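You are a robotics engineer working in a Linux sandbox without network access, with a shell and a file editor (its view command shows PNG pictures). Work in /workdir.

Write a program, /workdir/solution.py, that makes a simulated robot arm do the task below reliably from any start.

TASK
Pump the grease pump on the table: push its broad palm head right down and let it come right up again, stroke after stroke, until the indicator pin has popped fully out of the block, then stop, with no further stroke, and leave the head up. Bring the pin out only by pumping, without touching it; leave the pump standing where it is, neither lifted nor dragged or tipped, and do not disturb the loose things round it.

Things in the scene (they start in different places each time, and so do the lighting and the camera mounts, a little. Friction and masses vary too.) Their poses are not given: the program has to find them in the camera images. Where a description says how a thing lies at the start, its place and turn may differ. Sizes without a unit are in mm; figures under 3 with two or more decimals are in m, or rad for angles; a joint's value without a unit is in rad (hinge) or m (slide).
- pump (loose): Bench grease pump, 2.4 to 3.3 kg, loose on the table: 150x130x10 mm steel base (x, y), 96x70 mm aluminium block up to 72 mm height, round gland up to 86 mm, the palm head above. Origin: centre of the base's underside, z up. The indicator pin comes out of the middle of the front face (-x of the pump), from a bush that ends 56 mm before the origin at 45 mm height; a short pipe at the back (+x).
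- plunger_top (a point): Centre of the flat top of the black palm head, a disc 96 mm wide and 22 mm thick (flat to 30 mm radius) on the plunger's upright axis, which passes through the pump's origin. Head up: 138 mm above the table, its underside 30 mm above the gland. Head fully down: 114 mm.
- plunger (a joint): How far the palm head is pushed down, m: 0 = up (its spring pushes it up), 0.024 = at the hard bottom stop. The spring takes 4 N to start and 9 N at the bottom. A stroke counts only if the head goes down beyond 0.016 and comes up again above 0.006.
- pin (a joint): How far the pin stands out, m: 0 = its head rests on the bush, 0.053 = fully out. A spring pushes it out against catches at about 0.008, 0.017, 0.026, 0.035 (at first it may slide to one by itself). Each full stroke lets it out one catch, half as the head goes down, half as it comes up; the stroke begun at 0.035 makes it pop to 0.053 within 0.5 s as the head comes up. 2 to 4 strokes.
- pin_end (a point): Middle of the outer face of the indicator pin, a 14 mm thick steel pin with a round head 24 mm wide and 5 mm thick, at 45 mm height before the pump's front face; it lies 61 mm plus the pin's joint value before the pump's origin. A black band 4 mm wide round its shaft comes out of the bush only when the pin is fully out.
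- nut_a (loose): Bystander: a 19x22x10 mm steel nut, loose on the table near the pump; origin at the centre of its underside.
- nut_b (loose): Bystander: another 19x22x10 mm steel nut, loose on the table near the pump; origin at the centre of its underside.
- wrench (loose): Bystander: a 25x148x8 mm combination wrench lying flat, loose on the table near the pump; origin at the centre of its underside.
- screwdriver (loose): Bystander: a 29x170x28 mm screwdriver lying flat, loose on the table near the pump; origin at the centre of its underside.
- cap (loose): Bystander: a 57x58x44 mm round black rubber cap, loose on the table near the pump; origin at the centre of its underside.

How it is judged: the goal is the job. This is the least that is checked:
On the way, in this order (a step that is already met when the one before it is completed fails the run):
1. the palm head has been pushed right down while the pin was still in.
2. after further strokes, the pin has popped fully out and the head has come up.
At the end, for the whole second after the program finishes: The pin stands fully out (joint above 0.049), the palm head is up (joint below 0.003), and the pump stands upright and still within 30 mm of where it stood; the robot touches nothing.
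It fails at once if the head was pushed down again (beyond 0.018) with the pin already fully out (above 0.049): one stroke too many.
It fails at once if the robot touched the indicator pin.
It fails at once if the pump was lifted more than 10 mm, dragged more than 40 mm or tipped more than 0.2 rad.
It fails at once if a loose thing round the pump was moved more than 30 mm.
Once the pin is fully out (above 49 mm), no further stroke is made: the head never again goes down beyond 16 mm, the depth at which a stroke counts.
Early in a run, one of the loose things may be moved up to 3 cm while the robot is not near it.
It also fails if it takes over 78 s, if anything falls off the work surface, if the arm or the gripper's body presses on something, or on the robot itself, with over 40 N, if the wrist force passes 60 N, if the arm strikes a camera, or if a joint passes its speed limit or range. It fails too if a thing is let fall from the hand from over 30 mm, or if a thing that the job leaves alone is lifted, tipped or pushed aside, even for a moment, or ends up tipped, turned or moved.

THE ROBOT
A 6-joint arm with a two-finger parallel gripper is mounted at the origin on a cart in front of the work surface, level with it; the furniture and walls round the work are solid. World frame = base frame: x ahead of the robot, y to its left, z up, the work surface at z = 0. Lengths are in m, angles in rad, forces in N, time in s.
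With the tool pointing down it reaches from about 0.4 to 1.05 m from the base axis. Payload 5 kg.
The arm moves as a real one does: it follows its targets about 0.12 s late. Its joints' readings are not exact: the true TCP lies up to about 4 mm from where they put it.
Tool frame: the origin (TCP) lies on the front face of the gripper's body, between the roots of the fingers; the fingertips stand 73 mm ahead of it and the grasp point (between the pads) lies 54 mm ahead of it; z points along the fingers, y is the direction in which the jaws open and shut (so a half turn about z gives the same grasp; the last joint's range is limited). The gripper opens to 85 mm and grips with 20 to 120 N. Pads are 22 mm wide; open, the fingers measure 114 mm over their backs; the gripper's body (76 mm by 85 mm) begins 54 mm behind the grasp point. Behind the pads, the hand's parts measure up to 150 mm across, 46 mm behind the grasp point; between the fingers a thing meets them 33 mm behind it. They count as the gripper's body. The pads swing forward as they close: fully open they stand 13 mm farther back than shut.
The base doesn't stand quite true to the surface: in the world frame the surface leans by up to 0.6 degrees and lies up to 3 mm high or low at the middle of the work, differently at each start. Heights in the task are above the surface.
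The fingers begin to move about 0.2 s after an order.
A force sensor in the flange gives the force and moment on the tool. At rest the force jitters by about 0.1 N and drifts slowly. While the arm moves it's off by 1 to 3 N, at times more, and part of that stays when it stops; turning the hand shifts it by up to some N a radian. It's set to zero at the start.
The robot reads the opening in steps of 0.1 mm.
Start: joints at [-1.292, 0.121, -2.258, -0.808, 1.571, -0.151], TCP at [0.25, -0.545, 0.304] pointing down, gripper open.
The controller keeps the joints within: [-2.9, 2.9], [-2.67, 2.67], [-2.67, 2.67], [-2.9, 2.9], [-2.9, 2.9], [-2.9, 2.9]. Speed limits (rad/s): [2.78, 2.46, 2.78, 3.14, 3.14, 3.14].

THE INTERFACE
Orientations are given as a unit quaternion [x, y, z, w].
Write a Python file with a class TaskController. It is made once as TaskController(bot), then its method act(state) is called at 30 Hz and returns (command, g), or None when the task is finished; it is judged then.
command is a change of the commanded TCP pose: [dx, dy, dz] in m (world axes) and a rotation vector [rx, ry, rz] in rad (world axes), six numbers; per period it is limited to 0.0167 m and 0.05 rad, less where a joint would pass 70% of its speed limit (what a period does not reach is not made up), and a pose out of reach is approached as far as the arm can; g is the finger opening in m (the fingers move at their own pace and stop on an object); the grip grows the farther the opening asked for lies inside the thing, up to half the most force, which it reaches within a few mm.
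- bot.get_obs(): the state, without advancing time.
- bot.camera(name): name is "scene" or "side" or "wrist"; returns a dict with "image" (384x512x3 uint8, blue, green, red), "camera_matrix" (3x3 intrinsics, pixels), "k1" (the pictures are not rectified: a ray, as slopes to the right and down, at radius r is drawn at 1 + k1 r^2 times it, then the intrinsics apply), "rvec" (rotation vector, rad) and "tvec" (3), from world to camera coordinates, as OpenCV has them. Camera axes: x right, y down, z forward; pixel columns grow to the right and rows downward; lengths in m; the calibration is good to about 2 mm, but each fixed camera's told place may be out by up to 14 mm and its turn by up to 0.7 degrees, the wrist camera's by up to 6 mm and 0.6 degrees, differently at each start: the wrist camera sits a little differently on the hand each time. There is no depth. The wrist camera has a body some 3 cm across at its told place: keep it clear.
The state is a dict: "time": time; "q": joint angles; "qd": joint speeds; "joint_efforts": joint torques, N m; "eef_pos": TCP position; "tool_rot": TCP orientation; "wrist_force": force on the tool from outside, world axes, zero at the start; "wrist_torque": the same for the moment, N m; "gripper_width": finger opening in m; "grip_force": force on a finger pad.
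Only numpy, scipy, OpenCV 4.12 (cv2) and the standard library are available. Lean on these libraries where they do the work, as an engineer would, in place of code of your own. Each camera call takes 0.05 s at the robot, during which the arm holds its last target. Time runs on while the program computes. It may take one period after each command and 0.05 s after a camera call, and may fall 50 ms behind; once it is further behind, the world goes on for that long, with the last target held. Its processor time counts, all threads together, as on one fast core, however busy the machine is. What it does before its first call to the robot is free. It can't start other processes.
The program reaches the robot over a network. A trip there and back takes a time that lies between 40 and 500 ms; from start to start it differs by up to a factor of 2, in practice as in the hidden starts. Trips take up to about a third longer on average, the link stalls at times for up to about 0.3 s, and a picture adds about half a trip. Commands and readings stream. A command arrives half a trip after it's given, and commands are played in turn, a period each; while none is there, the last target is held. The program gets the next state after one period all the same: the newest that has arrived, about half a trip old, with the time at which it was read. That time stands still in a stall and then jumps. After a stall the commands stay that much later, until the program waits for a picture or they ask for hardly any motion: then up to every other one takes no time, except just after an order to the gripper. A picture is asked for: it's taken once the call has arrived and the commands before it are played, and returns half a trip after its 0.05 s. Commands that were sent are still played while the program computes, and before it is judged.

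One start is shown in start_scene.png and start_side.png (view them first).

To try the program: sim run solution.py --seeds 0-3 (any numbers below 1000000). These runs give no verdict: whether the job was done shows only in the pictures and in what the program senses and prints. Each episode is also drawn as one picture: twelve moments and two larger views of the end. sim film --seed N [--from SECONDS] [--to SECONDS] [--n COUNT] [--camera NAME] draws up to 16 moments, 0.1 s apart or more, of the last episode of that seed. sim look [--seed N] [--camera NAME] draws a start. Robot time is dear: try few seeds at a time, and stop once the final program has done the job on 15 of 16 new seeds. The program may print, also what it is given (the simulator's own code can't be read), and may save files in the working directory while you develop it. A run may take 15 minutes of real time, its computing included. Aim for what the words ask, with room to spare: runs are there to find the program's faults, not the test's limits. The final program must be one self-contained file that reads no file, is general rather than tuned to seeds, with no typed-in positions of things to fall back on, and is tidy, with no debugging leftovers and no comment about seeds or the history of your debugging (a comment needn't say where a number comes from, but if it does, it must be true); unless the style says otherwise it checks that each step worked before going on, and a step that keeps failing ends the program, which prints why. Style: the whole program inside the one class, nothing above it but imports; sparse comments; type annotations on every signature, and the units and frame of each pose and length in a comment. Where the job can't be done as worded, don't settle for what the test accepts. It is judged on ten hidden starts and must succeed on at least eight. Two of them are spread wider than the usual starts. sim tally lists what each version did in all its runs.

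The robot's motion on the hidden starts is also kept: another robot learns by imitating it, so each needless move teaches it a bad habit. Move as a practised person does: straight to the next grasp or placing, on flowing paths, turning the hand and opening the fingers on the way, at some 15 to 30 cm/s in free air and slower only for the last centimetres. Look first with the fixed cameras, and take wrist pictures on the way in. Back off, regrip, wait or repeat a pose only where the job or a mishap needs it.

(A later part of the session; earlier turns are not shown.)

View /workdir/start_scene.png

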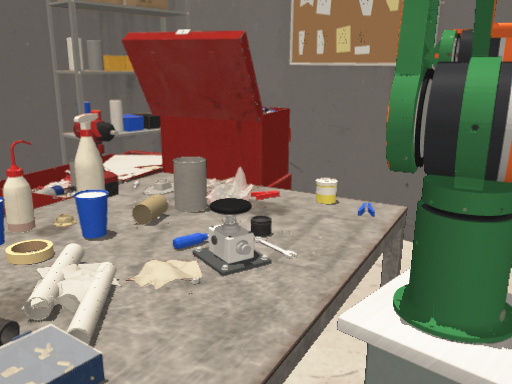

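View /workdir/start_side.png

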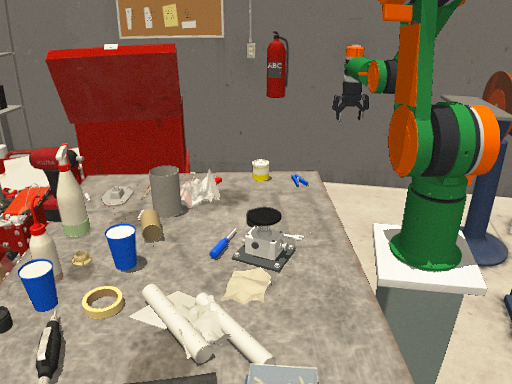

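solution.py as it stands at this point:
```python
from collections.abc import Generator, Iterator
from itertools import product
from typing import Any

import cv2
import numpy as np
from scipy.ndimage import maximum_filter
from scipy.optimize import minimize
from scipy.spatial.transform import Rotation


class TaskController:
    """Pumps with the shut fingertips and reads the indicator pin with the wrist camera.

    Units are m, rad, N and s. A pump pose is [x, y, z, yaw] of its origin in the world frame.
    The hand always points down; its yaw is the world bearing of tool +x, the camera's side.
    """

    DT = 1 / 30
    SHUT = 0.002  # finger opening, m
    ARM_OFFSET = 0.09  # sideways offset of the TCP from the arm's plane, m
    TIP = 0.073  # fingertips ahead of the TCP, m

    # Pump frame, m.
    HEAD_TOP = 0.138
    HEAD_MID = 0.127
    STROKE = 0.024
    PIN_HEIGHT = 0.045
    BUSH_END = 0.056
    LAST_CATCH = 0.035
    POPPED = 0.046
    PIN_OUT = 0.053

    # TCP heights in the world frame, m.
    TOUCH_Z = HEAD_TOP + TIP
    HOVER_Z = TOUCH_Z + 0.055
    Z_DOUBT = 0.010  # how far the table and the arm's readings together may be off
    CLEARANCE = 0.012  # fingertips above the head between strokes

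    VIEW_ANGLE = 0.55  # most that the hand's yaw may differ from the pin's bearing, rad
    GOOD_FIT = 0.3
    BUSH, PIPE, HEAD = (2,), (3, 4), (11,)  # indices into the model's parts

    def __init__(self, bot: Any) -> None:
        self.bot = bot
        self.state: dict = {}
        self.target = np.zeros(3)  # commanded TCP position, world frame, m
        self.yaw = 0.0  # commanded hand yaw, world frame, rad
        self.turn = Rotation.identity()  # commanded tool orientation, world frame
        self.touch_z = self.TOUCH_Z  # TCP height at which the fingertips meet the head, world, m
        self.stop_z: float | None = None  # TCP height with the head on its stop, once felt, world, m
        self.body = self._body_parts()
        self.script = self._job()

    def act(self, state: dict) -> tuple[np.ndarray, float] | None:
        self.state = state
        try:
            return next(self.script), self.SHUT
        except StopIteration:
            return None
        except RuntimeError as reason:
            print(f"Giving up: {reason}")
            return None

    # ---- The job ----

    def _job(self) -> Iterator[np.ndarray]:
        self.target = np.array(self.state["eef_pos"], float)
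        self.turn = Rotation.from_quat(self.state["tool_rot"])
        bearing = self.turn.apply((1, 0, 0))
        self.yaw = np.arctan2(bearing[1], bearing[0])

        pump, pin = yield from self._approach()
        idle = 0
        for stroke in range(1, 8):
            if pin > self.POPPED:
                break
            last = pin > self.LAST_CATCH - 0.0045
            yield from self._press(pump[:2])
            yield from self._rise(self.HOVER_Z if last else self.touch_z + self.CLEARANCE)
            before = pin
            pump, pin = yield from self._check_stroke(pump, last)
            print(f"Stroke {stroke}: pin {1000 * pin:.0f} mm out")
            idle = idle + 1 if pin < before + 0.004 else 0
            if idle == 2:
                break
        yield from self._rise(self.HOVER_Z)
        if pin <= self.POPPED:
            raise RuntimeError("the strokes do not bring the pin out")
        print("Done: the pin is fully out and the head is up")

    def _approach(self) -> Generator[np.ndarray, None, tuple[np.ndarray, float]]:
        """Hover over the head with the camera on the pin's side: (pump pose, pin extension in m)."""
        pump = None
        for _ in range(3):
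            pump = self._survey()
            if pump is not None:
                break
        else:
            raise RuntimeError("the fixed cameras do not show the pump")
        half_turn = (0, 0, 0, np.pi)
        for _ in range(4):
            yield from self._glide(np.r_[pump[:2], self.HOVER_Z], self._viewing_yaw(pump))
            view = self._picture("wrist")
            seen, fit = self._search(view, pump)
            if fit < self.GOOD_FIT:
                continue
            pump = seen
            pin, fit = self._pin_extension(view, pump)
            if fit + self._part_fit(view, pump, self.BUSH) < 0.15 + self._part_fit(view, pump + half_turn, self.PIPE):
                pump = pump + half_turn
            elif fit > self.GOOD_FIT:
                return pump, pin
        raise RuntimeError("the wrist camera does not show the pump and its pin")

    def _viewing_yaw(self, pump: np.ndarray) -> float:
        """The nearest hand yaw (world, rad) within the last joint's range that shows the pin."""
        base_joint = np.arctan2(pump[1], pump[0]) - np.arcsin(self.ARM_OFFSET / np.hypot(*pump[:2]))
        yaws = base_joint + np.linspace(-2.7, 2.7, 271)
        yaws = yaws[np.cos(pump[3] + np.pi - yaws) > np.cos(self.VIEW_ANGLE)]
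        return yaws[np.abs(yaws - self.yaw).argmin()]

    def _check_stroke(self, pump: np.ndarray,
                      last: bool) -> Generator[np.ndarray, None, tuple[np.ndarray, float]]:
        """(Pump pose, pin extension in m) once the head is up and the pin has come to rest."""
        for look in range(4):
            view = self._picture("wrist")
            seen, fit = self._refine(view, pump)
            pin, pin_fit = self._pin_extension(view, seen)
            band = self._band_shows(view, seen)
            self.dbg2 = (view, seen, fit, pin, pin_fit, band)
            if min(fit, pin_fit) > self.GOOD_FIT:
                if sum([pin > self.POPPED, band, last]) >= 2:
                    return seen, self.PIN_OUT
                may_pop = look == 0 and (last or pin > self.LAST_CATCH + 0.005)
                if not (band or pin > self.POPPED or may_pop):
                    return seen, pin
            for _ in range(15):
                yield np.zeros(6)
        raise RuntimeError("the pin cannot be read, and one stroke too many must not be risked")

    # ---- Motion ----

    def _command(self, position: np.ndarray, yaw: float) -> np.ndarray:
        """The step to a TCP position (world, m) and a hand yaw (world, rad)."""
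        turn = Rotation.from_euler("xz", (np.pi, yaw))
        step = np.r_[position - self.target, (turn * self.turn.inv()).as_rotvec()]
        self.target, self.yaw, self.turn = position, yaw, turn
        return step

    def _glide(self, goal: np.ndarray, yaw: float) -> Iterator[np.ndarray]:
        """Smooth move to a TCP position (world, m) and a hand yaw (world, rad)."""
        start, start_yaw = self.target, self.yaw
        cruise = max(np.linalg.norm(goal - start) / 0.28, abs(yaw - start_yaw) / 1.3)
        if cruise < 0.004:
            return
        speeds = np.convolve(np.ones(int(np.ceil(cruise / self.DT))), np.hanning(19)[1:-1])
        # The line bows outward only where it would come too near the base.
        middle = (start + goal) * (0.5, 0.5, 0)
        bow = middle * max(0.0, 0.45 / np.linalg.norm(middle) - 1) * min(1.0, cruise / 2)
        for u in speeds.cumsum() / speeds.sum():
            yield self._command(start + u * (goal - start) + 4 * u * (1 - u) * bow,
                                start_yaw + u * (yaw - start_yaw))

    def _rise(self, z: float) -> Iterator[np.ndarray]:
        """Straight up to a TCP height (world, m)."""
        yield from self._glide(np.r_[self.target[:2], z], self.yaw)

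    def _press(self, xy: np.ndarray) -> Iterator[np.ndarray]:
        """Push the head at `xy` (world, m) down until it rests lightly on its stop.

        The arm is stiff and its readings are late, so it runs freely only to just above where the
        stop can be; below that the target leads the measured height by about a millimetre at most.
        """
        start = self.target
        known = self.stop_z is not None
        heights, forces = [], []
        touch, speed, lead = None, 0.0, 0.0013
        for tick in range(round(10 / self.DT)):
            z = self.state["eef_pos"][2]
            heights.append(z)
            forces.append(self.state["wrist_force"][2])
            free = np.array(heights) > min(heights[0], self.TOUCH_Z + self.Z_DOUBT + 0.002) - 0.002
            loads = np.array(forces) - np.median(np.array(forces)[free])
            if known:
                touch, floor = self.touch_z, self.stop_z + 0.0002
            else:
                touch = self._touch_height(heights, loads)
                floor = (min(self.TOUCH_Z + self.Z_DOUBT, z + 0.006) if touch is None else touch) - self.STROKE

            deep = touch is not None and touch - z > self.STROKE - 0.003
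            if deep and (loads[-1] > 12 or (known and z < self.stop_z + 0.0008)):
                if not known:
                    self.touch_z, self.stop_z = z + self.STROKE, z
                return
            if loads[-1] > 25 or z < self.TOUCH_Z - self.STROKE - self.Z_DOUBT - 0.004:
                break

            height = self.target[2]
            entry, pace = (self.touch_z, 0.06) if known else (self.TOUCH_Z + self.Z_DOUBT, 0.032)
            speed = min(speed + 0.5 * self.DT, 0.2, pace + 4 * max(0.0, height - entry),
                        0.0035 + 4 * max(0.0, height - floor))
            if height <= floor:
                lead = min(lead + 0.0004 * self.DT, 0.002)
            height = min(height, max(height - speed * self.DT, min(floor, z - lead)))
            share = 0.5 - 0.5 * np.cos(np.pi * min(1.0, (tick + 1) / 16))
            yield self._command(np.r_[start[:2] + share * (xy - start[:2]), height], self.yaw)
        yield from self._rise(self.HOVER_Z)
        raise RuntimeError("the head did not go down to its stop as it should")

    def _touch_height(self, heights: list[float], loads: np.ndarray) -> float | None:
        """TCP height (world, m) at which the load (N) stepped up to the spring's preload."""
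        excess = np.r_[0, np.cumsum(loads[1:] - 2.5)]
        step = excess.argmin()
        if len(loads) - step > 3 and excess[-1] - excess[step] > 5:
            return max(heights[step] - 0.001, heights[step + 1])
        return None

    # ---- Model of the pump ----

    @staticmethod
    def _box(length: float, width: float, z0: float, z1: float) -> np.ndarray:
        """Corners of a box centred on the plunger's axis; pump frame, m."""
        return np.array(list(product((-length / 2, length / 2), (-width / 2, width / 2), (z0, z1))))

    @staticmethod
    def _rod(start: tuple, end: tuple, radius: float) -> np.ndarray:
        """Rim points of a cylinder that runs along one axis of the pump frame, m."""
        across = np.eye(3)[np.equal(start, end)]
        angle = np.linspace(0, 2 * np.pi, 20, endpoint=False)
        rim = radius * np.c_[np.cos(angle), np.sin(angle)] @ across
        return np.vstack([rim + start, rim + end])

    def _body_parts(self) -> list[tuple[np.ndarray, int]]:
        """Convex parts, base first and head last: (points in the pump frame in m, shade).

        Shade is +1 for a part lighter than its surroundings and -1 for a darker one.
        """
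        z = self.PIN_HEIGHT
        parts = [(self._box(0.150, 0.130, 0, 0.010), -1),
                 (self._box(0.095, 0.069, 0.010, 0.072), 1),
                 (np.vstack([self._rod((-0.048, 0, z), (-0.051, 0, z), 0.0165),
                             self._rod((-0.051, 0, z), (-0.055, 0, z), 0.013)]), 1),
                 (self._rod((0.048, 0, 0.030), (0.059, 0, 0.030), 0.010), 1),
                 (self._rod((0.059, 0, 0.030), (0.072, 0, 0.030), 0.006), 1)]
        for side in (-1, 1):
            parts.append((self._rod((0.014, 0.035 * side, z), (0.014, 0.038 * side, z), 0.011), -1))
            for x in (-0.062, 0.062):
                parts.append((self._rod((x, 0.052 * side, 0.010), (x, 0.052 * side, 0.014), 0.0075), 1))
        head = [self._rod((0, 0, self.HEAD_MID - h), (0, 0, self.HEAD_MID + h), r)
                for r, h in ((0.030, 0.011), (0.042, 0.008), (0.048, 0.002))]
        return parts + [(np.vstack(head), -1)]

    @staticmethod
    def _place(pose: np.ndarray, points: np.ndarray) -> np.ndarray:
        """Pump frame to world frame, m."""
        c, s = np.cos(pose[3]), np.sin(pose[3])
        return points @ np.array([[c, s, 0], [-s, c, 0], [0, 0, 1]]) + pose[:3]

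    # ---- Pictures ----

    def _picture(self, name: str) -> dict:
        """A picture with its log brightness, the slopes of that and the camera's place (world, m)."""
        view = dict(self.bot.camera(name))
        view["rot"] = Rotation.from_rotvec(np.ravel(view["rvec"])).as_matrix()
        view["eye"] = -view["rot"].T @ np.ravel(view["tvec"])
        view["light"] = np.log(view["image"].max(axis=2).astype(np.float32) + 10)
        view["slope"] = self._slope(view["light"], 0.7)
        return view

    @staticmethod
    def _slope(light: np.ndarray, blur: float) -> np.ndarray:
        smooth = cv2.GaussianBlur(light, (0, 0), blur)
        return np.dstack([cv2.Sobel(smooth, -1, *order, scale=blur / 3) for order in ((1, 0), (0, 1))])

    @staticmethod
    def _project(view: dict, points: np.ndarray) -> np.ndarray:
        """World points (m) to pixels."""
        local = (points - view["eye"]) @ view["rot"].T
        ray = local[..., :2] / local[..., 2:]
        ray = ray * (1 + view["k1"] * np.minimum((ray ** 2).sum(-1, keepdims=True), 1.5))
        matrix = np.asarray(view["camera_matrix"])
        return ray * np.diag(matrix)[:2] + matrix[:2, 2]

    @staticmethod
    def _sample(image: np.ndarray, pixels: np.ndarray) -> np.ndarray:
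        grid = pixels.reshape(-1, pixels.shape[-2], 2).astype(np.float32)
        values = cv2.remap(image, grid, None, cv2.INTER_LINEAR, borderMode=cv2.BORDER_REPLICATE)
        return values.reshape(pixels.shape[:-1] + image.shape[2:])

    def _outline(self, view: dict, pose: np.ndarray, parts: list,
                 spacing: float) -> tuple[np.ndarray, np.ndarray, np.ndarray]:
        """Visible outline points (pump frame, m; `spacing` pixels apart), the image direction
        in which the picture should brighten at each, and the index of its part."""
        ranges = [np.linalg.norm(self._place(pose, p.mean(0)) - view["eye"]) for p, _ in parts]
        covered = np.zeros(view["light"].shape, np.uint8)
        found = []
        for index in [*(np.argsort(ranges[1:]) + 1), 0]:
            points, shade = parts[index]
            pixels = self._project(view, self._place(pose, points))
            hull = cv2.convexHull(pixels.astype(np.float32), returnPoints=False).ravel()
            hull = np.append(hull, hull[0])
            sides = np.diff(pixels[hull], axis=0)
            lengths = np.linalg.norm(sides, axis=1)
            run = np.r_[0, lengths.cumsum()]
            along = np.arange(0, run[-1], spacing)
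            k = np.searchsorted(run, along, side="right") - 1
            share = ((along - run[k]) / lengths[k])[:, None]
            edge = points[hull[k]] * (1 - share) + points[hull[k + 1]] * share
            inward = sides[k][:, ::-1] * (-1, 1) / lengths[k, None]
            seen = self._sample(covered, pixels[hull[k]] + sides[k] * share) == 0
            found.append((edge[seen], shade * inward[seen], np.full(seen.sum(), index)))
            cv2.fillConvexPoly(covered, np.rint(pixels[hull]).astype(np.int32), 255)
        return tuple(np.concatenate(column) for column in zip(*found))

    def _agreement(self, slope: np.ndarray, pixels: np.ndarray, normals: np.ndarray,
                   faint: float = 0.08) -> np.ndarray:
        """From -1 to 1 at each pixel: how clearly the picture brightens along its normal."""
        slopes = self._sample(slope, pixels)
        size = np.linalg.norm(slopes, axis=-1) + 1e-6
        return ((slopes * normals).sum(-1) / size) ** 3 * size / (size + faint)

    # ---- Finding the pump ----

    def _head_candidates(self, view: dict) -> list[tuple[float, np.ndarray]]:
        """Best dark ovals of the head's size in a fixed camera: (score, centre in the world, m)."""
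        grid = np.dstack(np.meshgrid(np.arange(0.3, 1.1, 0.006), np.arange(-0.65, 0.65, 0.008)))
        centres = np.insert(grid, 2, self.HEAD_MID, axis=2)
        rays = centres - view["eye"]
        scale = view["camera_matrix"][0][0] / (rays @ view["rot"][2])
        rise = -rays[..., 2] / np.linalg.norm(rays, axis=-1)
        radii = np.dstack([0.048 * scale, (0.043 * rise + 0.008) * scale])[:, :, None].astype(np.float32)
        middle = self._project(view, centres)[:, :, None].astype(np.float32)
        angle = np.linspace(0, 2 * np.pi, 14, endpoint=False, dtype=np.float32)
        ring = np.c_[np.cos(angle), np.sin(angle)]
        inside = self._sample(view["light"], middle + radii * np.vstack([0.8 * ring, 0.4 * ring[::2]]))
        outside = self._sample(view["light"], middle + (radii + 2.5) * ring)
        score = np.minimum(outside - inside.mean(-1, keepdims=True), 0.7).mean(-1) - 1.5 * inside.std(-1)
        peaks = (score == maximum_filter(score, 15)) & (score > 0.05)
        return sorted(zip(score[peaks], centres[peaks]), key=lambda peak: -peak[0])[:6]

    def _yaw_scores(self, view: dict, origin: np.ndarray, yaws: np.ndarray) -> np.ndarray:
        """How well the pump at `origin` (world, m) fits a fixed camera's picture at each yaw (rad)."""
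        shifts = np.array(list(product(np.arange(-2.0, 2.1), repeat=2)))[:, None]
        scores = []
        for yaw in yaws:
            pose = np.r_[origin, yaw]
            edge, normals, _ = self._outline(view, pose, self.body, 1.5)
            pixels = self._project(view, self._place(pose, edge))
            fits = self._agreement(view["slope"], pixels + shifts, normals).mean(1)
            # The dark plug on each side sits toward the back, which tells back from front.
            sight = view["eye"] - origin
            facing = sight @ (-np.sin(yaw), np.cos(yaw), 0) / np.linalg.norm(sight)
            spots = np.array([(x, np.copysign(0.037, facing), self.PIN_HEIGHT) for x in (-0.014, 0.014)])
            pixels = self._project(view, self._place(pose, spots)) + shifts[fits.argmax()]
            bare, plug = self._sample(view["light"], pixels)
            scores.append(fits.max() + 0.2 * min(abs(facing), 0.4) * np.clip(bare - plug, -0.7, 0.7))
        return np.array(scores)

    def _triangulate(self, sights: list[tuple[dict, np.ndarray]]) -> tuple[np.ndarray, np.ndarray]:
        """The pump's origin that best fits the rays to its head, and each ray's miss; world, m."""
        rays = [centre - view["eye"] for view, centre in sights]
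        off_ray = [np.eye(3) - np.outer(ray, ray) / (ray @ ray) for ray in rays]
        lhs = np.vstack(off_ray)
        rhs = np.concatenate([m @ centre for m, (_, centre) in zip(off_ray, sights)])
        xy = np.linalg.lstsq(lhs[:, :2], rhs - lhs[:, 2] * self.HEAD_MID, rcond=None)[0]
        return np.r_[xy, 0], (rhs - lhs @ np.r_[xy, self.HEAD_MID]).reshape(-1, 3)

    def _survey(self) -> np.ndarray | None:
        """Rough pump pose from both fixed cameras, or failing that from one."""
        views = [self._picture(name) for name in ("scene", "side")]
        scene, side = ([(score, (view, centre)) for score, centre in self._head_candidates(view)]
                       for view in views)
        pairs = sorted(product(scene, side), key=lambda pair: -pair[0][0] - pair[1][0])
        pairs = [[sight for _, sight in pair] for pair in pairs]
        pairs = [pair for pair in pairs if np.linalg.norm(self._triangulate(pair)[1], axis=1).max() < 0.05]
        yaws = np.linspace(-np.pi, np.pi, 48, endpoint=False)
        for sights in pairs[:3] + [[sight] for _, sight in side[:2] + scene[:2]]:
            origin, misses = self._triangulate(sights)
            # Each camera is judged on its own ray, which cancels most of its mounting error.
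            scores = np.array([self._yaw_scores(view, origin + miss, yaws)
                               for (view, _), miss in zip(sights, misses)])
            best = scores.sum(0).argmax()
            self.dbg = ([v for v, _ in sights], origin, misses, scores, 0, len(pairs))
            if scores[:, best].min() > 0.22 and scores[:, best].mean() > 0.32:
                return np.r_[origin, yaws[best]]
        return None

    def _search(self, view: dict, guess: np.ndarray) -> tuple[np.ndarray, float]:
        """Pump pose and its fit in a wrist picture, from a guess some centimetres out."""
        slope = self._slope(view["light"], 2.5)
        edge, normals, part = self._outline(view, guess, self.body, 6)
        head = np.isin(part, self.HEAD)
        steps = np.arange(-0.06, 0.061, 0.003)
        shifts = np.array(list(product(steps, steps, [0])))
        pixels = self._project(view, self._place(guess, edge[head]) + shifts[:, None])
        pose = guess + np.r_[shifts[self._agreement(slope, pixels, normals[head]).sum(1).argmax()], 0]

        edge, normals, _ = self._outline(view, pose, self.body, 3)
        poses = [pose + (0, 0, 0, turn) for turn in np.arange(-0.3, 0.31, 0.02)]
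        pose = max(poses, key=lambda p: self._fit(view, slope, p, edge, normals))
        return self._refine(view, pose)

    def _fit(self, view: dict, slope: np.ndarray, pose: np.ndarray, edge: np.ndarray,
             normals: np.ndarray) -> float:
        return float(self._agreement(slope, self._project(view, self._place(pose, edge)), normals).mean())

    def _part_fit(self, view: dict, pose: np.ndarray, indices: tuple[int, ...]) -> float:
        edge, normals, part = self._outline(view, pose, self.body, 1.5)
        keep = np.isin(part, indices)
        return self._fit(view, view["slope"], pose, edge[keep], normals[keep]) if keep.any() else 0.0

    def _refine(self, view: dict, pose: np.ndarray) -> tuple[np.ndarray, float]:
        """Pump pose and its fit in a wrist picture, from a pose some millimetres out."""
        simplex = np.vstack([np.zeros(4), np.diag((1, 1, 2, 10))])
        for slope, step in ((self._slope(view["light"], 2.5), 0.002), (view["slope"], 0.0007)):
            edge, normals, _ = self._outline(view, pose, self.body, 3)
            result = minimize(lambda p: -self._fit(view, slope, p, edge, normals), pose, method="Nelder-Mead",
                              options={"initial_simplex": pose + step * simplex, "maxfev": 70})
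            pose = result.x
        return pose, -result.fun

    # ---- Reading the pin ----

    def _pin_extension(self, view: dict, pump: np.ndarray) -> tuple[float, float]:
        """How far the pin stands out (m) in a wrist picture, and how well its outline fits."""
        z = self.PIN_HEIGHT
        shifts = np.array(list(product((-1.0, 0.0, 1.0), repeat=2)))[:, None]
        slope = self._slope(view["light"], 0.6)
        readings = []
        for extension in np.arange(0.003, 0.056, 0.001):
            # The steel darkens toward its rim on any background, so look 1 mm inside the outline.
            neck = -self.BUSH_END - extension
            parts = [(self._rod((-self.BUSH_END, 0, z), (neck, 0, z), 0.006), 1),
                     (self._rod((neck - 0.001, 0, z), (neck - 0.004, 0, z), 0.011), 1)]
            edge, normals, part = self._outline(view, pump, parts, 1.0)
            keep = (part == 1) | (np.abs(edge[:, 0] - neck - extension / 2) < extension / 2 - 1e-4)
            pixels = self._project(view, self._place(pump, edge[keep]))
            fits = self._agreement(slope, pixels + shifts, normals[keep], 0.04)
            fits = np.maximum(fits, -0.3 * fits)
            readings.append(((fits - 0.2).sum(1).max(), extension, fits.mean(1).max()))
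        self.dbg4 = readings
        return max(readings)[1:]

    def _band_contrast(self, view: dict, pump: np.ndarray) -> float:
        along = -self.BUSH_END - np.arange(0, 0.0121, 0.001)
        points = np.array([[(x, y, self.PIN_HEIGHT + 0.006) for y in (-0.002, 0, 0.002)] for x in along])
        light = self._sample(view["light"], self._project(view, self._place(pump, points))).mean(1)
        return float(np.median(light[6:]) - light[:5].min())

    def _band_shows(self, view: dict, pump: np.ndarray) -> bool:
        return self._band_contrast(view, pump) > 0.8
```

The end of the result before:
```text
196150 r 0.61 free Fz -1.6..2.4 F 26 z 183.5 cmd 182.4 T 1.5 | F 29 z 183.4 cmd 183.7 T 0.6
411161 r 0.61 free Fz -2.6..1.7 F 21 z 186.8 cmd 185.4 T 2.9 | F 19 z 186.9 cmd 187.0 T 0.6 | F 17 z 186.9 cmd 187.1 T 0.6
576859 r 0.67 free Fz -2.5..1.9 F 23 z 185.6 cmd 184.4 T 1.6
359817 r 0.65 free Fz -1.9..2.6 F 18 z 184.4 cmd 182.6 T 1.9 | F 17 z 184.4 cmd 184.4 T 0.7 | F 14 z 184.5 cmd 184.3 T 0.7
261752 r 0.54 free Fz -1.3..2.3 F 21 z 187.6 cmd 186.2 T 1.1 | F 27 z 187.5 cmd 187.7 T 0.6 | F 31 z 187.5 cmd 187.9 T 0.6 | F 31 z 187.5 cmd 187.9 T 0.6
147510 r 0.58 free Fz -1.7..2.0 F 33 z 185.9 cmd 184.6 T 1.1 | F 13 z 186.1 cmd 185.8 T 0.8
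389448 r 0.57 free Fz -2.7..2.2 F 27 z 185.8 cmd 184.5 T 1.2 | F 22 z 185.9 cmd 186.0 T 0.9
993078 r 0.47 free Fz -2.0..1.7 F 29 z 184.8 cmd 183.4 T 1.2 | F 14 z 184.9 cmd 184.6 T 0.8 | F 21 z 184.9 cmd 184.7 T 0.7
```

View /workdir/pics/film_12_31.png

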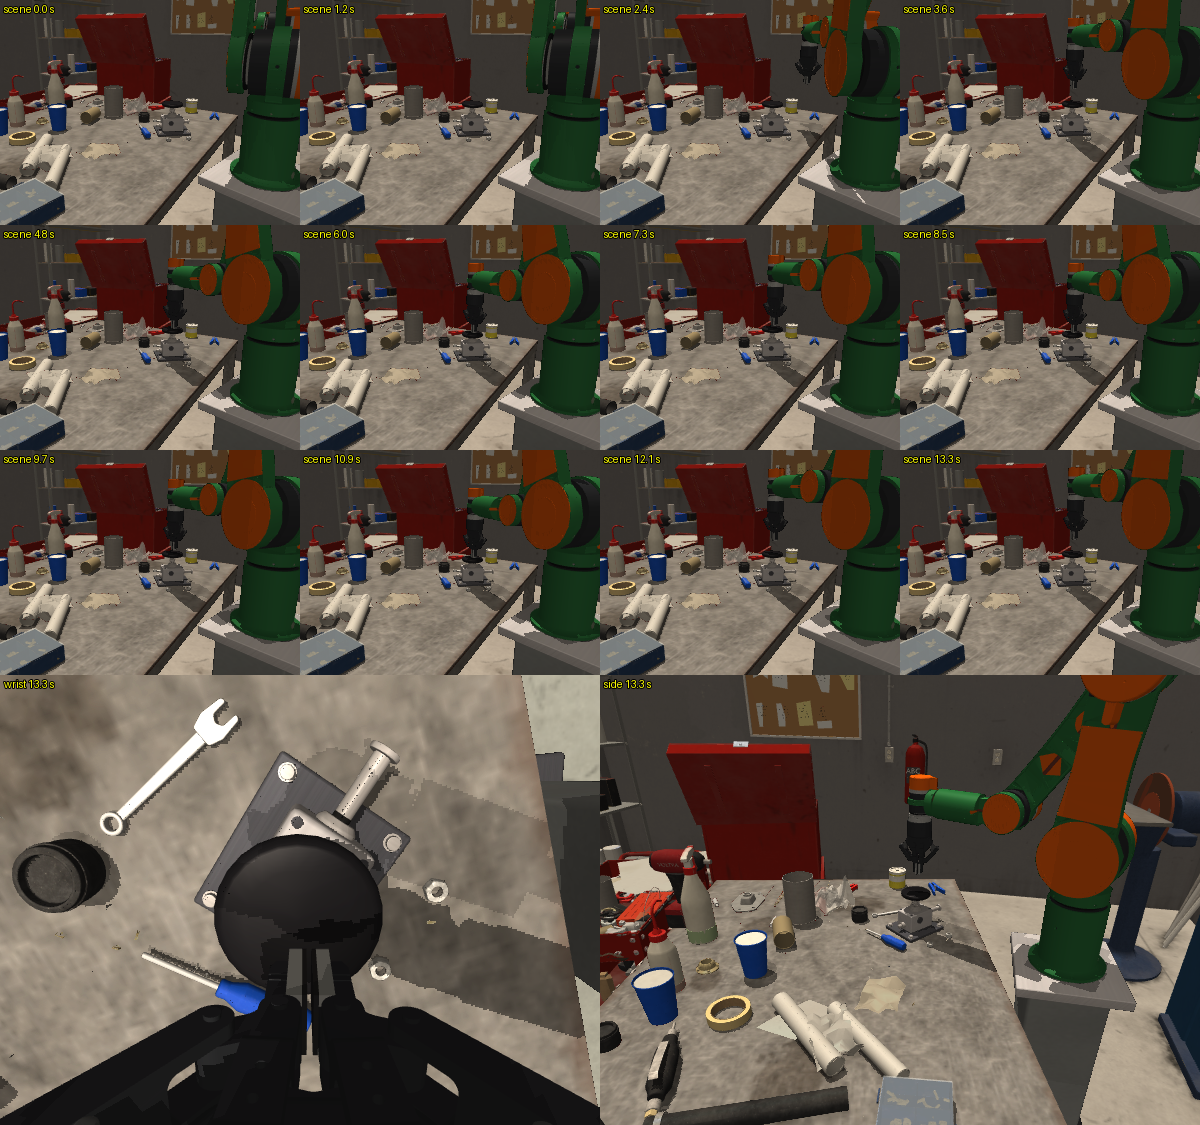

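```bash
cd /workdir; python3 - <<'E'
import re
s=open('solution.py').read()
a=s.index("        pump, pin = yield from self._approach()"); b=s.index("    def _viewing_yaw")
s=s[:a]+'''        pump, pin = yield from self._approach()
        home = pump[:2]
        misses = 0
        while pin < self.POPPED:
            pressed = yield from self._press(pump[:2])
            last = pressed and pin > self.LAST_CATCH - 0.003
            yield from self._rise(self.touch_z + self.CLEARANCE if pressed and not last else self.HOVER_Z)
            before = pin
            pump, pin = yield from self._check_stroke(pump, last)
            print(f"After the stroke the pin stands {1000 * pin:.0f} mm out")
            if np.linalg.norm(pump[:2] - home) > 0.015:
                raise RuntimeError("the pump is sliding on the table")
            misses += int(pin < before + 0.004)
            if misses == 3:
                raise RuntimeError("strokes do not move the pin" if pressed else "the head's stop is not found")
        yield from self._rise(self.HOVER_Z)
        print("Done: the pin is fully out and the head is up")

    def _approach(self) -> Generator[np.ndarray, None, tuple[np.ndarray, float]]:
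        """Hover over the head with the camera on the pin's side: (pump pose, pin extension in m)."""
        for _ in range(3):
            pump = self._survey()
            if pump is not None:
                break
        else:
            raise RuntimeError("the fixed cameras do not show the pump")
        for _ in range(4):
            # Hovering a little toward the pin keeps it in the picture despite the survey's error.
            xy = self._place(pump, np.array([-0.012, 0, 0]))[:2]
            yield from self._glide(np.r_[xy, self.HOVER_Z], self._viewing_yaw(pump))
            view = self._picture("wrist")
            seen, fit = self._search(view, pump)
            if fit < self.GOOD_FIT:
                continue
            pump, flipped = seen, seen + (0, 0, 0, np.pi)
            pin, fit = self._pin_extension(view, pump)
            if fit + self._part_fit(view, pump, self.BUSH) < self._part_fit(view, flipped, self.PIPE) + 0.15:
                pump = flipped
            elif fit > self.GOOD_FIT and (pin < self.POPPED or self._band_shows(view, pump)):
                return pump, pin
        raise RuntimeError("the wrist camera does not show the pump and its pin")

'''+s[b:]
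a=s.index("        for look in range(4):"); b=s.index("    # ---- Motion")
s=s[:a]+'''        for look in range(4):
            view = self._picture("wrist")
            seen, fit = self._refine(view, pump)
            pin, pin_fit = self._pin_extension(view, seen)
            band = self._band_shows(view, seen)
            if min(fit, pin_fit, self._part_fit(view, seen, self.HEAD)) > self.GOOD_FIT:
                # Two of three must say "out": the length, the band, a stroke from the last catch.
                if sum([pin >= self.POPPED, band, last]) >= 2:
                    return seen, self.PIN_OUT
                may_pop = look == 0 and (last or pin > self.LAST_CATCH + 0.005)
                if not (band or pin >= self.POPPED or may_pop):
                    return seen, pin
            for _ in range(round(self.POP_TIME / self.DT)):
                yield np.zeros(6)
        raise RuntimeError("the head and pin cannot be read, so another stroke might be one too many")

'''+s[b:]
a=s.index("    def _press("); b=s.index("    def _touch_height")
s=s[:a]+'''    def _press(self, xy: np.ndarray) -> Generator[np.ndarray, None, bool]:
        """Push the head at `xy` (world, m) down; True once it rests lightly on its stop.

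        The arm is stiff and its readings are late, so it runs freely only down to a floor where the
        stop is expected; below that the target leads the measured height by 1 to 2 mm at most.
        """
        start = self.target
        known = self.stop_z is not None
        highest = self.TOUCH_Z + self.Z_DOUBT
        entry, pace = (self.touch_z, 0.06) if known else (highest, 0.032)
        heights, forces = [], []
        speed, lead = 0.0, 0.0012
        for tick in range(round(10 / self.DT)):
            z = self.state["eef_pos"][2]
            heights.append(z)
            forces.append(self.state["wrist_force"][2])
            in_air = np.array(heights) >= min(heights[0], entry)
            loads = np.array(forces) - np.median(np.array(forces)[in_air])
            if known:
                touch, floor = self.touch_z, self.stop_z + 0.0004
            else:
                touch = self._touch_height(heights, loads)
                floor = (min(highest, z + 0.006) if touch is None else touch) - self.STROKE

            deep = touch is not None and touch - z > self.STROKE - 0.003
            if deep and (loads[-1] > self.STOP_LOAD or (known and z < self.stop_z + 0.0009)):
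                if not known:
                    self.touch_z, self.stop_z = z + self.STROKE, z
                return True
            if loads[-1] > 2 * self.STOP_LOAD or z < self.TOUCH_Z - self.STROKE - self.Z_DOUBT - 0.004:
                break

            height = self.target[2]
            speed = min(speed + 0.5 * self.DT, 0.16, pace + 3 * max(0.0, height - entry),
                        0.0035 + 3.5 * max(0.0, height - floor))
            if height <= floor:
                lead = min(lead + 0.0004 * self.DT, 0.002)
            height = min(height, max(height - speed * self.DT, min(floor, z - lead)))
            share = 0.5 - 0.5 * np.cos(np.pi * min(1.0, (tick + 1) / 18))
            yield self._command(np.r_[start[:2] + share * (xy - start[:2]), height], self.yaw)
        return False

'''+s[b:]
a=s.index("    def _band_contrast")
s=s[:a]+'''    def _band_shows(self, view: dict, pump: np.ndarray) -> bool:
        """Whether the shaft is far darker just outside the bush than a little farther out."""
        along = -self.BUSH_END - np.arange(0, 0.0121, 0.001)
        points = np.array([[(x, y, self.PIN_HEIGHT + 0.006) for y in (-0.002, 0, 0.002)] for x in along])
        light = self._sample(view["light"], self._project(view, self._place(pump, points))).mean(1)
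        return bool(np.median(light[6:]) - light[:5].min() > 0.8)
'''
s=re.sub(r" +self\.dbg\d? = .*\n","",s)
s=s.replace("TOUCH_Z + 0.055","TOUCH_Z + 0.060").replace("np.arange(-0.06, 0.061, 0.003)","np.arange(-0.072, 0.073, 0.003)")
s=s.replace("    GOOD_FIT = 0.3\n","    STOP_LOAD = 12.0  # well above the spring's 9 N\n    POP_TIME = 0.5\n    GOOD_FIT = 0.3  # least mean agreement of an outline with a picture\n")
s=s.replace("    POPPED = 0.046\n","    POPPED = 0.046  # a reading beyond this is past every catch\n")
s=s.replace("# Against a sunlit table a shaded pin is the darker of the two.\n","")
s=s.replace('''             normals: np.ndarray) -> float:
''','''             normals: np.ndarray) -> float:
        """Mean agreement of outline points (pump frame, m) with the picture, at a pump pose."""
''').replace('''indices: tuple[int, ...]) -> float:
''','''indices: tuple[int, ...]) -> float:
        """The fit of some parts alone, at a pump pose."""
''')
open('solution.py','w').write(s)
E
cat solution.py; awk 'length>115' solution.py
```

```text
from collections.abc import Generator, Iterator
from itertools import product
from typing import Any

import cv2
import numpy as np
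from scipy.ndimage import maximum_filter
from scipy.optimize import minimize
from scipy.spatial.transform import Rotation


class TaskController:
    """Pumps with the shut fingertips and reads the indicator pin with the wrist camera.

    Units are m, rad, N and s. A pump pose is [x, y, z, yaw] of its origin in the world frame.
    The hand always points down; its yaw is the world bearing of tool +x, the camera's side.
    """

    DT = 1 / 30
    SHUT = 0.002  # finger opening, m
    ARM_OFFSET = 0.09  # sideways offset of the TCP from the arm's plane, m
    TIP = 0.073  # fingertips ahead of the TCP, m

    # Pump frame, m.
    HEAD_TOP = 0.138
    HEAD_MID = 0.127
    STROKE = 0.024
    PIN_HEIGHT = 0.045
    BUSH_END = 0.056
    LAST_CATCH = 0.035
    POPPED = 0.046  # a reading beyond this is past every catch
    PIN_OUT = 0.053

    # TCP heights in the world frame, m.
    TOUCH_Z = HEAD_TOP + TIP
    HOVER_Z = TOUCH_Z + 0.060
    Z_DOUBT = 0.010  # how far the table and the arm's readings together may be off
    CLEARANCE = 0.012  # fingertips above the head between strokes

    VIEW_ANGLE = 0.55  # most that the hand's yaw may differ from the pin's bearing, rad
    STOP_LOAD = 12.0  # well above the spring's 9 N
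    POP_TIME = 0.5
    GOOD_FIT = 0.3  # least mean agreement of an outline with a picture
    BUSH, PIPE, HEAD = (2,), (3, 4), (11,)  # indices into the model's parts

    def __init__(self, bot: Any) -> None:
        self.bot = bot
        self.state: dict = {}
        self.target = np.zeros(3)  # commanded TCP position, world frame, m
        self.yaw = 0.0  # commanded hand yaw, world frame, rad
        self.turn = Rotation.identity()  # commanded tool orientation, world frame
        self.touch_z = self.TOUCH_Z  # TCP height at which the fingertips meet the head, world, m
        self.stop_z: float | None = None  # TCP height with the head on its stop, once felt, world, m
        self.body = self._body_parts()
        self.script = self._job()

    def act(self, state: dict) -> tuple[np.ndarray, float] | None:
        self.state = state
        try:
            return next(self.script), self.SHUT
        except StopIteration:
            return None
        except RuntimeError as reason:
            print(f"Giving up: {reason}")
            return None

    # ---- The job ----

    def _job(self) -> Iterator[np.ndarray]:
        self.target = np.array(self.state["eef_pos"], float)
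        self.turn = Rotation.from_quat(self.state["tool_rot"])
        bearing = self.turn.apply((1, 0, 0))
        self.yaw = np.arctan2(bearing[1], bearing[0])

        pump, pin = yield from self._approach()
        home = pump[:2]
        misses = 0
        while pin < self.POPPED:
            pressed = yield from self._press(pump[:2])
            last = pressed and pin > self.LAST_CATCH - 0.003
            yield from self._rise(self.touch_z + self.CLEARANCE if pressed and not last else self.HOVER_Z)
            before = pin
            pump, pin = yield from self._check_stroke(pump, last)
            print(f"After the stroke the pin stands {1000 * pin:.0f} mm out")
            if np.linalg.norm(pump[:2] - home) > 0.015:
                raise RuntimeError("the pump is sliding on the table")
            misses += int(pin < before + 0.004)
            if misses == 3:
                raise RuntimeError("strokes do not move the pin" if pressed else "the head's stop is not found")
        yield from self._rise(self.HOVER_Z)
        print("Done: the pin is fully out and the head is up")

    def _approach(self) -> Generator[np.ndarray, None, tuple[np.ndarray, float]]:
        """Hover over the head with the camera on the pin's side: (pump pose, pin extension in m)."""
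        for _ in range(3):
            pump = self._survey()
            if pump is not None:
                break
        else:
            raise RuntimeError("the fixed cameras do not show the pump")
        for _ in range(4):
            # Hovering a little toward the pin keeps it in the picture despite the survey's error.
            xy = self._place(pump, np.array([-0.012, 0, 0]))[:2]
            yield from self._glide(np.r_[xy, self.HOVER_Z], self._viewing_yaw(pump))
            view = self._picture("wrist")
            seen, fit = self._search(view, pump)
            if fit < self.GOOD_FIT:
                continue
            pump, flipped = seen, seen + (0, 0, 0, np.pi)
            pin, fit = self._pin_extension(view, pump)
            if fit + self._part_fit(view, pump, self.BUSH) < self._part_fit(view, flipped, self.PIPE) + 0.15:
                pump = flipped
            elif fit > self.GOOD_FIT and (pin < self.POPPED or self._band_shows(view, pump)):
                return pump, pin
        raise RuntimeError("the wrist camera does not show the pump and its pin")

    def _viewing_yaw(self, pump: np.ndarray) -> float:
        """The nearest hand yaw (world, rad) within the last joint's range that shows the pin."""
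        base_joint = np.arctan2(pump[1], pump[0]) - np.arcsin(self.ARM_OFFSET / np.hypot(*pump[:2]))
        yaws = base_joint + np.linspace(-2.7, 2.7, 271)
        yaws = yaws[np.cos(pump[3] + np.pi - yaws) > np.cos(self.VIEW_ANGLE)]
        return yaws[np.abs(yaws - self.yaw).argmin()]

    def _check_stroke(self, pump: np.ndarray,
                      last: bool) -> Generator[np.ndarray, None, tuple[np.ndarray, float]]:
        """(Pump pose, pin extension in m) once the head is up and the pin has come to rest."""
        for look in range(4):
            view = self._picture("wrist")
            seen, fit = self._refine(view, pump)
            pin, pin_fit = self._pin_extension(view, seen)
            band = self._band_shows(view, seen)
            if min(fit, pin_fit, self._part_fit(view, seen, self.HEAD)) > self.GOOD_FIT:
                # Two of three must say "out": the length, the band, a stroke from the last catch.
                if sum([pin >= self.POPPED, band, last]) >= 2:
                    return seen, self.PIN_OUT
                may_pop = look == 0 and (last or pin > self.LAST_CATCH + 0.005)
                if not (band or pin >= self.POPPED or may_pop):
                    return seen, pin
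            for _ in range(round(self.POP_TIME / self.DT)):
                yield np.zeros(6)
        raise RuntimeError("the head and pin cannot be read, so another stroke might be one too many")

    # ---- Motion ----

    def _command(self, position: np.ndarray, yaw: float) -> np.ndarray:
        """The step to a TCP position (world, m) and a hand yaw (world, rad)."""
        turn = Rotation.from_euler("xz", (np.pi, yaw))
        step = np.r_[position - self.target, (turn * self.turn.inv()).as_rotvec()]
        self.target, self.yaw, self.turn = position, yaw, turn
        return step

    def _glide(self, goal: np.ndarray, yaw: float) -> Iterator[np.ndarray]:
        """Smooth move to a TCP position (world, m) and a hand yaw (world, rad)."""
        start, start_yaw = self.target, self.yaw
        cruise = max(np.linalg.norm(goal - start) / 0.28, abs(yaw - start_yaw) / 1.3)
        if cruise < 0.004:
            return
        speeds = np.convolve(np.ones(int(np.ceil(cruise / self.DT))), np.hanning(19)[1:-1])
        # The line bows outward only where it would come too near the base.
        middle = (start + goal) * (0.5, 0.5, 0)
        bow = middle * max(0.0, 0.45 / np.linalg.norm(middle) - 1) * min(1.0, cruise / 2)
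        for u in speeds.cumsum() / speeds.sum():
            yield self._command(start + u * (goal - start) + 4 * u * (1 - u) * bow,
                                start_yaw + u * (yaw - start_yaw))

    def _rise(self, z: float) -> Iterator[np.ndarray]:
        """Straight up to a TCP height (world, m)."""
        yield from self._glide(np.r_[self.target[:2], z], self.yaw)

    def _press(self, xy: np.ndarray) -> Generator[np.ndarray, None, bool]:
        """Push the head at `xy` (world, m) down; True once it rests lightly on its stop.

        The arm is stiff and its readings are late, so it runs freely only down to a floor where the
        stop is expected; below that the target leads the measured height by 1 to 2 mm at most.
        """
        start = self.target
        known = self.stop_z is not None
        highest = self.TOUCH_Z + self.Z_DOUBT
        entry, pace = (self.touch_z, 0.06) if known else (highest, 0.032)
        heights, forces = [], []
        speed, lead = 0.0, 0.0012
        for tick in range(round(10 / self.DT)):
            z = self.state["eef_pos"][2]
            heights.append(z)
            forces.append(self.state["wrist_force"][2])
            in_air = np.array(heights) >= min(heights[0], entry)
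            loads = np.array(forces) - np.median(np.array(forces)[in_air])
            if known:
                touch, floor = self.touch_z, self.stop_z + 0.0004
            else:
                touch = self._touch_height(heights, loads)
                floor = (min(highest, z + 0.006) if touch is None else touch) - self.STROKE

            deep = touch is not None and touch - z > self.STROKE - 0.003
            if deep and (loads[-1] > self.STOP_LOAD or (known and z < self.stop_z + 0.0009)):
                if not known:
                    self.touch_z, self.stop_z = z + self.STROKE, z
                return True
            if loads[-1] > 2 * self.STOP_LOAD or z < self.TOUCH_Z - self.STROKE - self.Z_DOUBT - 0.004:
                break

            height = self.target[2]
            speed = min(speed + 0.5 * self.DT, 0.16, pace + 3 * max(0.0, height - entry),
                        0.0035 + 3.5 * max(0.0, height - floor))
            if height <= floor:
                lead = min(lead + 0.0004 * self.DT, 0.002)
            height = min(height, max(height - speed * self.DT, min(floor, z - lead)))
            share = 0.5 - 0.5 * np.cos(np.pi * min(1.0, (tick + 1) / 18))
            yield self._command(np.r_[start[:2] + share * (xy - start[:2]), height], self.yaw)
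        return False

    def _touch_height(self, heights: list[float], loads: np.ndarray) -> float | None:
        """TCP height (world, m) at which the load (N) stepped up to the spring's preload."""
        excess = np.r_[0, np.cumsum(loads[1:] - 2.5)]
        step = excess.argmin()
        if len(loads) - step > 3 and excess[-1] - excess[step] > 5:
            return max(heights[step] - 0.001, heights[step + 1])
        return None

    # ---- Model of the pump ----

    @staticmethod
    def _box(length: float, width: float, z0: float, z1: float) -> np.ndarray:
        """Corners of a box centred on the plunger's axis; pump frame, m."""
        return np.array(list(product((-length / 2, length / 2), (-width / 2, width / 2), (z0, z1))))

    @staticmethod
    def _rod(start: tuple, end: tuple, radius: float) -> np.ndarray:
        """Rim points of a cylinder that runs along one axis of the pump frame, m."""
        across = np.eye(3)[np.equal(start, end)]
        angle = np.linspace(0, 2 * np.pi, 20, endpoint=False)
        rim = radius * np.c_[np.cos(angle), np.sin(angle)] @ across
        return np.vstack([rim + start, rim + end])

    def _body_parts(self) -> list[tuple[np.ndarray, int]]:
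        """Convex parts, base first and head last: (points in the pump frame in m, shade).

        Shade is +1 for a part lighter than its surroundings and -1 for a darker one.
        """
        z = self.PIN_HEIGHT
        parts = [(self._box(0.150, 0.130, 0, 0.010), -1),
                 (self._box(0.095, 0.069, 0.010, 0.072), 1),
                 (np.vstack([self._rod((-0.048, 0, z), (-0.051, 0, z), 0.0165),
                             self._rod((-0.051, 0, z), (-0.055, 0, z), 0.013)]), 1),
                 (self._rod((0.048, 0, 0.030), (0.059, 0, 0.030), 0.010), 1),
                 (self._rod((0.059, 0, 0.030), (0.072, 0, 0.030), 0.006), 1)]
        for side in (-1, 1):
            parts.append((self._rod((0.014, 0.035 * side, z), (0.014, 0.038 * side, z), 0.011), -1))
            for x in (-0.062, 0.062):
                parts.append((self._rod((x, 0.052 * side, 0.010), (x, 0.052 * side, 0.014), 0.0075), 1))
        head = [self._rod((0, 0, self.HEAD_MID - h), (0, 0, self.HEAD_MID + h), r)
                for r, h in ((0.030, 0.011), (0.042, 0.008), (0.048, 0.002))]
        return parts + [(np.vstack(head), -1)]

    @staticmethod
    def _place(pose: np.ndarray, points: np.ndarray) -> np.ndarray:
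        """Pump frame to world frame, m."""
        c, s = np.cos(pose[3]), np.sin(pose[3])
        return points @ np.array([[c, s, 0], [-s, c, 0], [0, 0, 1]]) + pose[:3]

    # ---- Pictures ----

    def _picture(self, name: str) -> dict:
        """A picture with its log brightness, the slopes of that and the camera's place (world, m)."""
        view = dict(self.bot.camera(name))
        view["rot"] = Rotation.from_rotvec(np.ravel(view["rvec"])).as_matrix()
        view["eye"] = -view["rot"].T @ np.ravel(view["tvec"])
        view["light"] = np.log(view["image"].max(axis=2).astype(np.float32) + 10)
        view["slope"] = self._slope(view["light"], 0.7)
        return view

    @staticmethod
    def _slope(light: np.ndarray, blur: float) -> np.ndarray:
        smooth = cv2.GaussianBlur(light, (0, 0), blur)
        return np.dstack([cv2.Sobel(smooth, -1, *order, scale=blur / 3) for order in ((1, 0), (0, 1))])

    @staticmethod
    def _project(view: dict, points: np.ndarray) -> np.ndarray:
        """World points (m) to pixels."""
        local = (points - view["eye"]) @ view["rot"].T
        ray = local[..., :2] / local[..., 2:]
        ray = ray * (1 + view["k1"] * np.minimum((ray ** 2).sum(-1, keepdims=True), 1.5))
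        matrix = np.asarray(view["camera_matrix"])
        return ray * np.diag(matrix)[:2] + matrix[:2, 2]

    @staticmethod
    def _sample(image: np.ndarray, pixels: np.ndarray) -> np.ndarray:
        grid = pixels.reshape(-1, pixels.shape[-2], 2).astype(np.float32)
        values = cv2.remap(image, grid, None, cv2.INTER_LINEAR, borderMode=cv2.BORDER_REPLICATE)
        return values.reshape(pixels.shape[:-1] + image.shape[2:])

    def _outline(self, view: dict, pose: np.ndarray, parts: list,
                 spacing: float) -> tuple[np.ndarray, np.ndarray, np.ndarray]:
        """Visible outline points (pump frame, m; `spacing` pixels apart), the image direction
        in which the picture should brighten at each, and the index of its part."""
        ranges = [np.linalg.norm(self._place(pose, p.mean(0)) - view["eye"]) for p, _ in parts]
        covered = np.zeros(view["light"].shape, np.uint8)
        found = []
        for index in [*(np.argsort(ranges[1:]) + 1), 0]:
            points, shade = parts[index]
            pixels = self._project(view, self._place(pose, points))
            hull = cv2.convexHull(pixels.astype(np.float32), returnPoints=False).ravel()
            hull = np.append(hull, hull[0])
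            sides = np.diff(pixels[hull], axis=0)
            lengths = np.linalg.norm(sides, axis=1)
            run = np.r_[0, lengths.cumsum()]
            along = np.arange(0, run[-1], spacing)
            k = np.searchsorted(run, along, side="right") - 1
            share = ((along - run[k]) / lengths[k])[:, None]
            edge = points[hull[k]] * (1 - share) + points[hull[k + 1]] * share
            inward = sides[k][:, ::-1] * (-1, 1) / lengths[k, None]
            seen = self._sample(covered, pixels[hull[k]] + sides[k] * share) == 0
            found.append((edge[seen], shade * inward[seen], np.full(seen.sum(), index)))
            cv2.fillConvexPoly(covered, np.rint(pixels[hull]).astype(np.int32), 255)
        return tuple(np.concatenate(column) for column in zip(*found))

    def _agreement(self, slope: np.ndarray, pixels: np.ndarray, normals: np.ndarray,
                   faint: float = 0.08) -> np.ndarray:
        """From -1 to 1 at each pixel: how clearly the picture brightens along its normal."""
        slopes = self._sample(slope, pixels)
        size = np.linalg.norm(slopes, axis=-1) + 1e-6
        return ((slopes * normals).sum(-1) / size) ** 3 * size / (size + faint)

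    # ---- Finding the pump ----

    def _head_candidates(self, view: dict) -> list[tuple[float, np.ndarray]]:
        """Best dark ovals of the head's size in a fixed camera: (score, centre in the world, m)."""
        grid = np.dstack(np.meshgrid(np.arange(0.3, 1.1, 0.006), np.arange(-0.65, 0.65, 0.008)))
        centres = np.insert(grid, 2, self.HEAD_MID, axis=2)
        rays = centres - view["eye"]
        scale = view["camera_matrix"][0][0] / (rays @ view["rot"][2])
        rise = -rays[..., 2] / np.linalg.norm(rays, axis=-1)
        radii = np.dstack([0.048 * scale, (0.043 * rise + 0.008) * scale])[:, :, None].astype(np.float32)
        middle = self._project(view, centres)[:, :, None].astype(np.float32)
        angle = np.linspace(0, 2 * np.pi, 14, endpoint=False, dtype=np.float32)
        ring = np.c_[np.cos(angle), np.sin(angle)]
        inside = self._sample(view["light"], middle + radii * np.vstack([0.8 * ring, 0.4 * ring[::2]]))
        outside = self._sample(view["light"], middle + (radii + 2.5) * ring)
        score = np.minimum(outside - inside.mean(-1, keepdims=True), 0.7).mean(-1) - 1.5 * inside.std(-1)
        peaks = (score == maximum_filter(score, 15)) & (score > 0.05)
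        return sorted(zip(score[peaks], centres[peaks]), key=lambda peak: -peak[0])[:6]

    def _yaw_scores(self, view: dict, origin: np.ndarray, yaws: np.ndarray) -> np.ndarray:
        """How well the pump at `origin` (world, m) fits a fixed camera's picture at each yaw (rad)."""
        shifts = np.array(list(product(np.arange(-2.0, 2.1), repeat=2)))[:, None]
        scores = []
        for yaw in yaws:
            pose = np.r_[origin, yaw]
            edge, normals, _ = self._outline(view, pose, self.body, 1.5)
            pixels = self._project(view, self._place(pose, edge))
            fits = self._agreement(view["slope"], pixels + shifts, normals).mean(1)
            # The dark plug on each side sits toward the back, which tells back from front.
            sight = view["eye"] - origin
            facing = sight @ (-np.sin(yaw), np.cos(yaw), 0) / np.linalg.norm(sight)
            spots = np.array([(x, np.copysign(0.037, facing), self.PIN_HEIGHT) for x in (-0.014, 0.014)])
            pixels = self._project(view, self._place(pose, spots)) + shifts[fits.argmax()]
            bare, plug = self._sample(view["light"], pixels)
            scores.append(fits.max() + 0.2 * min(abs(facing), 0.4) * np.clip(bare - plug, -0.7, 0.7))
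        return np.array(scores)

    def _triangulate(self, sights: list[tuple[dict, np.ndarray]]) -> tuple[np.ndarray, np.ndarray]:
        """The pump's origin that best fits the rays to its head, and each ray's miss; world, m."""
        rays = [centre - view["eye"] for view, centre in sights]
        off_ray = [np.eye(3) - np.outer(ray, ray) / (ray @ ray) for ray in rays]
        lhs = np.vstack(off_ray)
        rhs = np.concatenate([m @ centre for m, (_, centre) in zip(off_ray, sights)])
        xy = np.linalg.lstsq(lhs[:, :2], rhs - lhs[:, 2] * self.HEAD_MID, rcond=None)[0]
        return np.r_[xy, 0], (rhs - lhs @ np.r_[xy, self.HEAD_MID]).reshape(-1, 3)

    def _survey(self) -> np.ndarray | None:
        """Rough pump pose from both fixed cameras, or failing that from one."""
        views = [self._picture(name) for name in ("scene", "side")]
        scene, side = ([(score, (view, centre)) for score, centre in self._head_candidates(view)]
                       for view in views)
        pairs = sorted(product(scene, side), key=lambda pair: -pair[0][0] - pair[1][0])
        pairs = [[sight for _, sight in pair] for pair in pairs]
        pairs = [pair for pair in pairs if np.linalg.norm(self._triangulate(pair)[1], axis=1).max() < 0.05]
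        yaws = np.linspace(-np.pi, np.pi, 48, endpoint=False)
        for sights in pairs[:3] + [[sight] for _, sight in side[:2] + scene[:2]]:
            origin, misses = self._triangulate(sights)
            # Each camera is judged on its own ray, which cancels most of its mounting error.
            scores = np.array([self._yaw_scores(view, origin + miss, yaws)
                               for (view, _), miss in zip(sights, misses)])
            best = scores.sum(0).argmax()
            if scores[:, best].min() > 0.22 and scores[:, best].mean() > 0.32:
                return np.r_[origin, yaws[best]]
        return None

    def _search(self, view: dict, guess: np.ndarray) -> tuple[np.ndarray, float]:
        """Pump pose and its fit in a wrist picture, from a guess some centimetres out."""
        slope = self._slope(view["light"], 2.5)
        edge, normals, part = self._outline(view, guess, self.body, 6)
        head = np.isin(part, self.HEAD)
        steps = np.arange(-0.072, 0.073, 0.003)
        shifts = np.array(list(product(steps, steps, [0])))
        pixels = self._project(view, self._place(guess, edge[head]) + shifts[:, None])
        pose = guess + np.r_[shifts[self._agreement(slope, pixels, normals[head]).sum(1).argmax()], 0]

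        edge, normals, _ = self._outline(view, pose, self.body, 3)
        poses = [pose + (0, 0, 0, turn) for turn in np.arange(-0.3, 0.31, 0.02)]
        pose = max(poses, key=lambda p: self._fit(view, slope, p, edge, normals))
        return self._refine(view, pose)

    def _fit(self, view: dict, slope: np.ndarray, pose: np.ndarray, edge: np.ndarray,
             normals: np.ndarray) -> float:
        """Mean agreement of outline points (pump frame, m) with the picture, at a pump pose."""
        return float(self._agreement(slope, self._project(view, self._place(pose, edge)), normals).mean())

    def _part_fit(self, view: dict, pose: np.ndarray, indices: tuple[int, ...]) -> float:
        """The fit of some parts alone, at a pump pose."""
        edge, normals, part = self._outline(view, pose, self.body, 1.5)
        keep = np.isin(part, indices)
        return self._fit(view, view["slope"], pose, edge[keep], normals[keep]) if keep.any() else 0.0

    def _refine(self, view: dict, pose: np.ndarray) -> tuple[np.ndarray, float]:
        """Pump pose and its fit in a wrist picture, from a pose some millimetres out."""
        simplex = np.vstack([np.zeros(4), np.diag((1, 1, 2, 10))])
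        for slope, step in ((self._slope(view["light"], 2.5), 0.002), (view["slope"], 0.0007)):
            edge, normals, _ = self._outline(view, pose, self.body, 3)
            result = minimize(lambda p: -self._fit(view, slope, p, edge, normals), pose, method="Nelder-Mead",
                              options={"initial_simplex": pose + step * simplex, "maxfev": 70})
            pose = result.x
        return pose, -result.fun

    # ---- Reading the pin ----

    def _pin_extension(self, view: dict, pump: np.ndarray) -> tuple[float, float]:
        """How far the pin stands out (m) in a wrist picture, and how well its outline fits."""
        z = self.PIN_HEIGHT
        shifts = np.array(list(product((-1.0, 0.0, 1.0), repeat=2)))[:, None]
        slope = self._slope(view["light"], 0.6)
        readings = []
        for extension in np.arange(0.003, 0.056, 0.001):
            # The steel darkens toward its rim on any background, so look 1 mm inside the outline.
            neck = -self.BUSH_END - extension
            parts = [(self._rod((-self.BUSH_END, 0, z), (neck, 0, z), 0.006), 1),
                     (self._rod((neck - 0.001, 0, z), (neck - 0.004, 0, z), 0.011), 1)]
            edge, normals, part = self._outline(view, pump, parts, 1.0)
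            keep = (part == 1) | (np.abs(edge[:, 0] - neck - extension / 2) < extension / 2 - 1e-4)
            pixels = self._project(view, self._place(pump, edge[keep]))
            fits = self._agreement(slope, pixels + shifts, normals[keep], 0.04)
            fits = np.maximum(fits, -0.3 * fits)
            readings.append(((fits - 0.2).sum(1).max(), extension, fits.mean(1).max()))
        return max(readings)[1:]

    def _band_shows(self, view: dict, pump: np.ndarray) -> bool:
        """Whether the shaft is far darker just outside the bush than a little farther out."""
        along = -self.BUSH_END - np.arange(0, 0.0121, 0.001)
        points = np.array([[(x, y, self.PIN_HEIGHT + 0.006) for y in (-0.002, 0, 0.002)] for x in along])
        light = self._sample(view["light"], self._project(view, self._place(pump, points))).mean(1)
        return bool(np.median(light[6:]) - light[:5].min() > 0.8)
```

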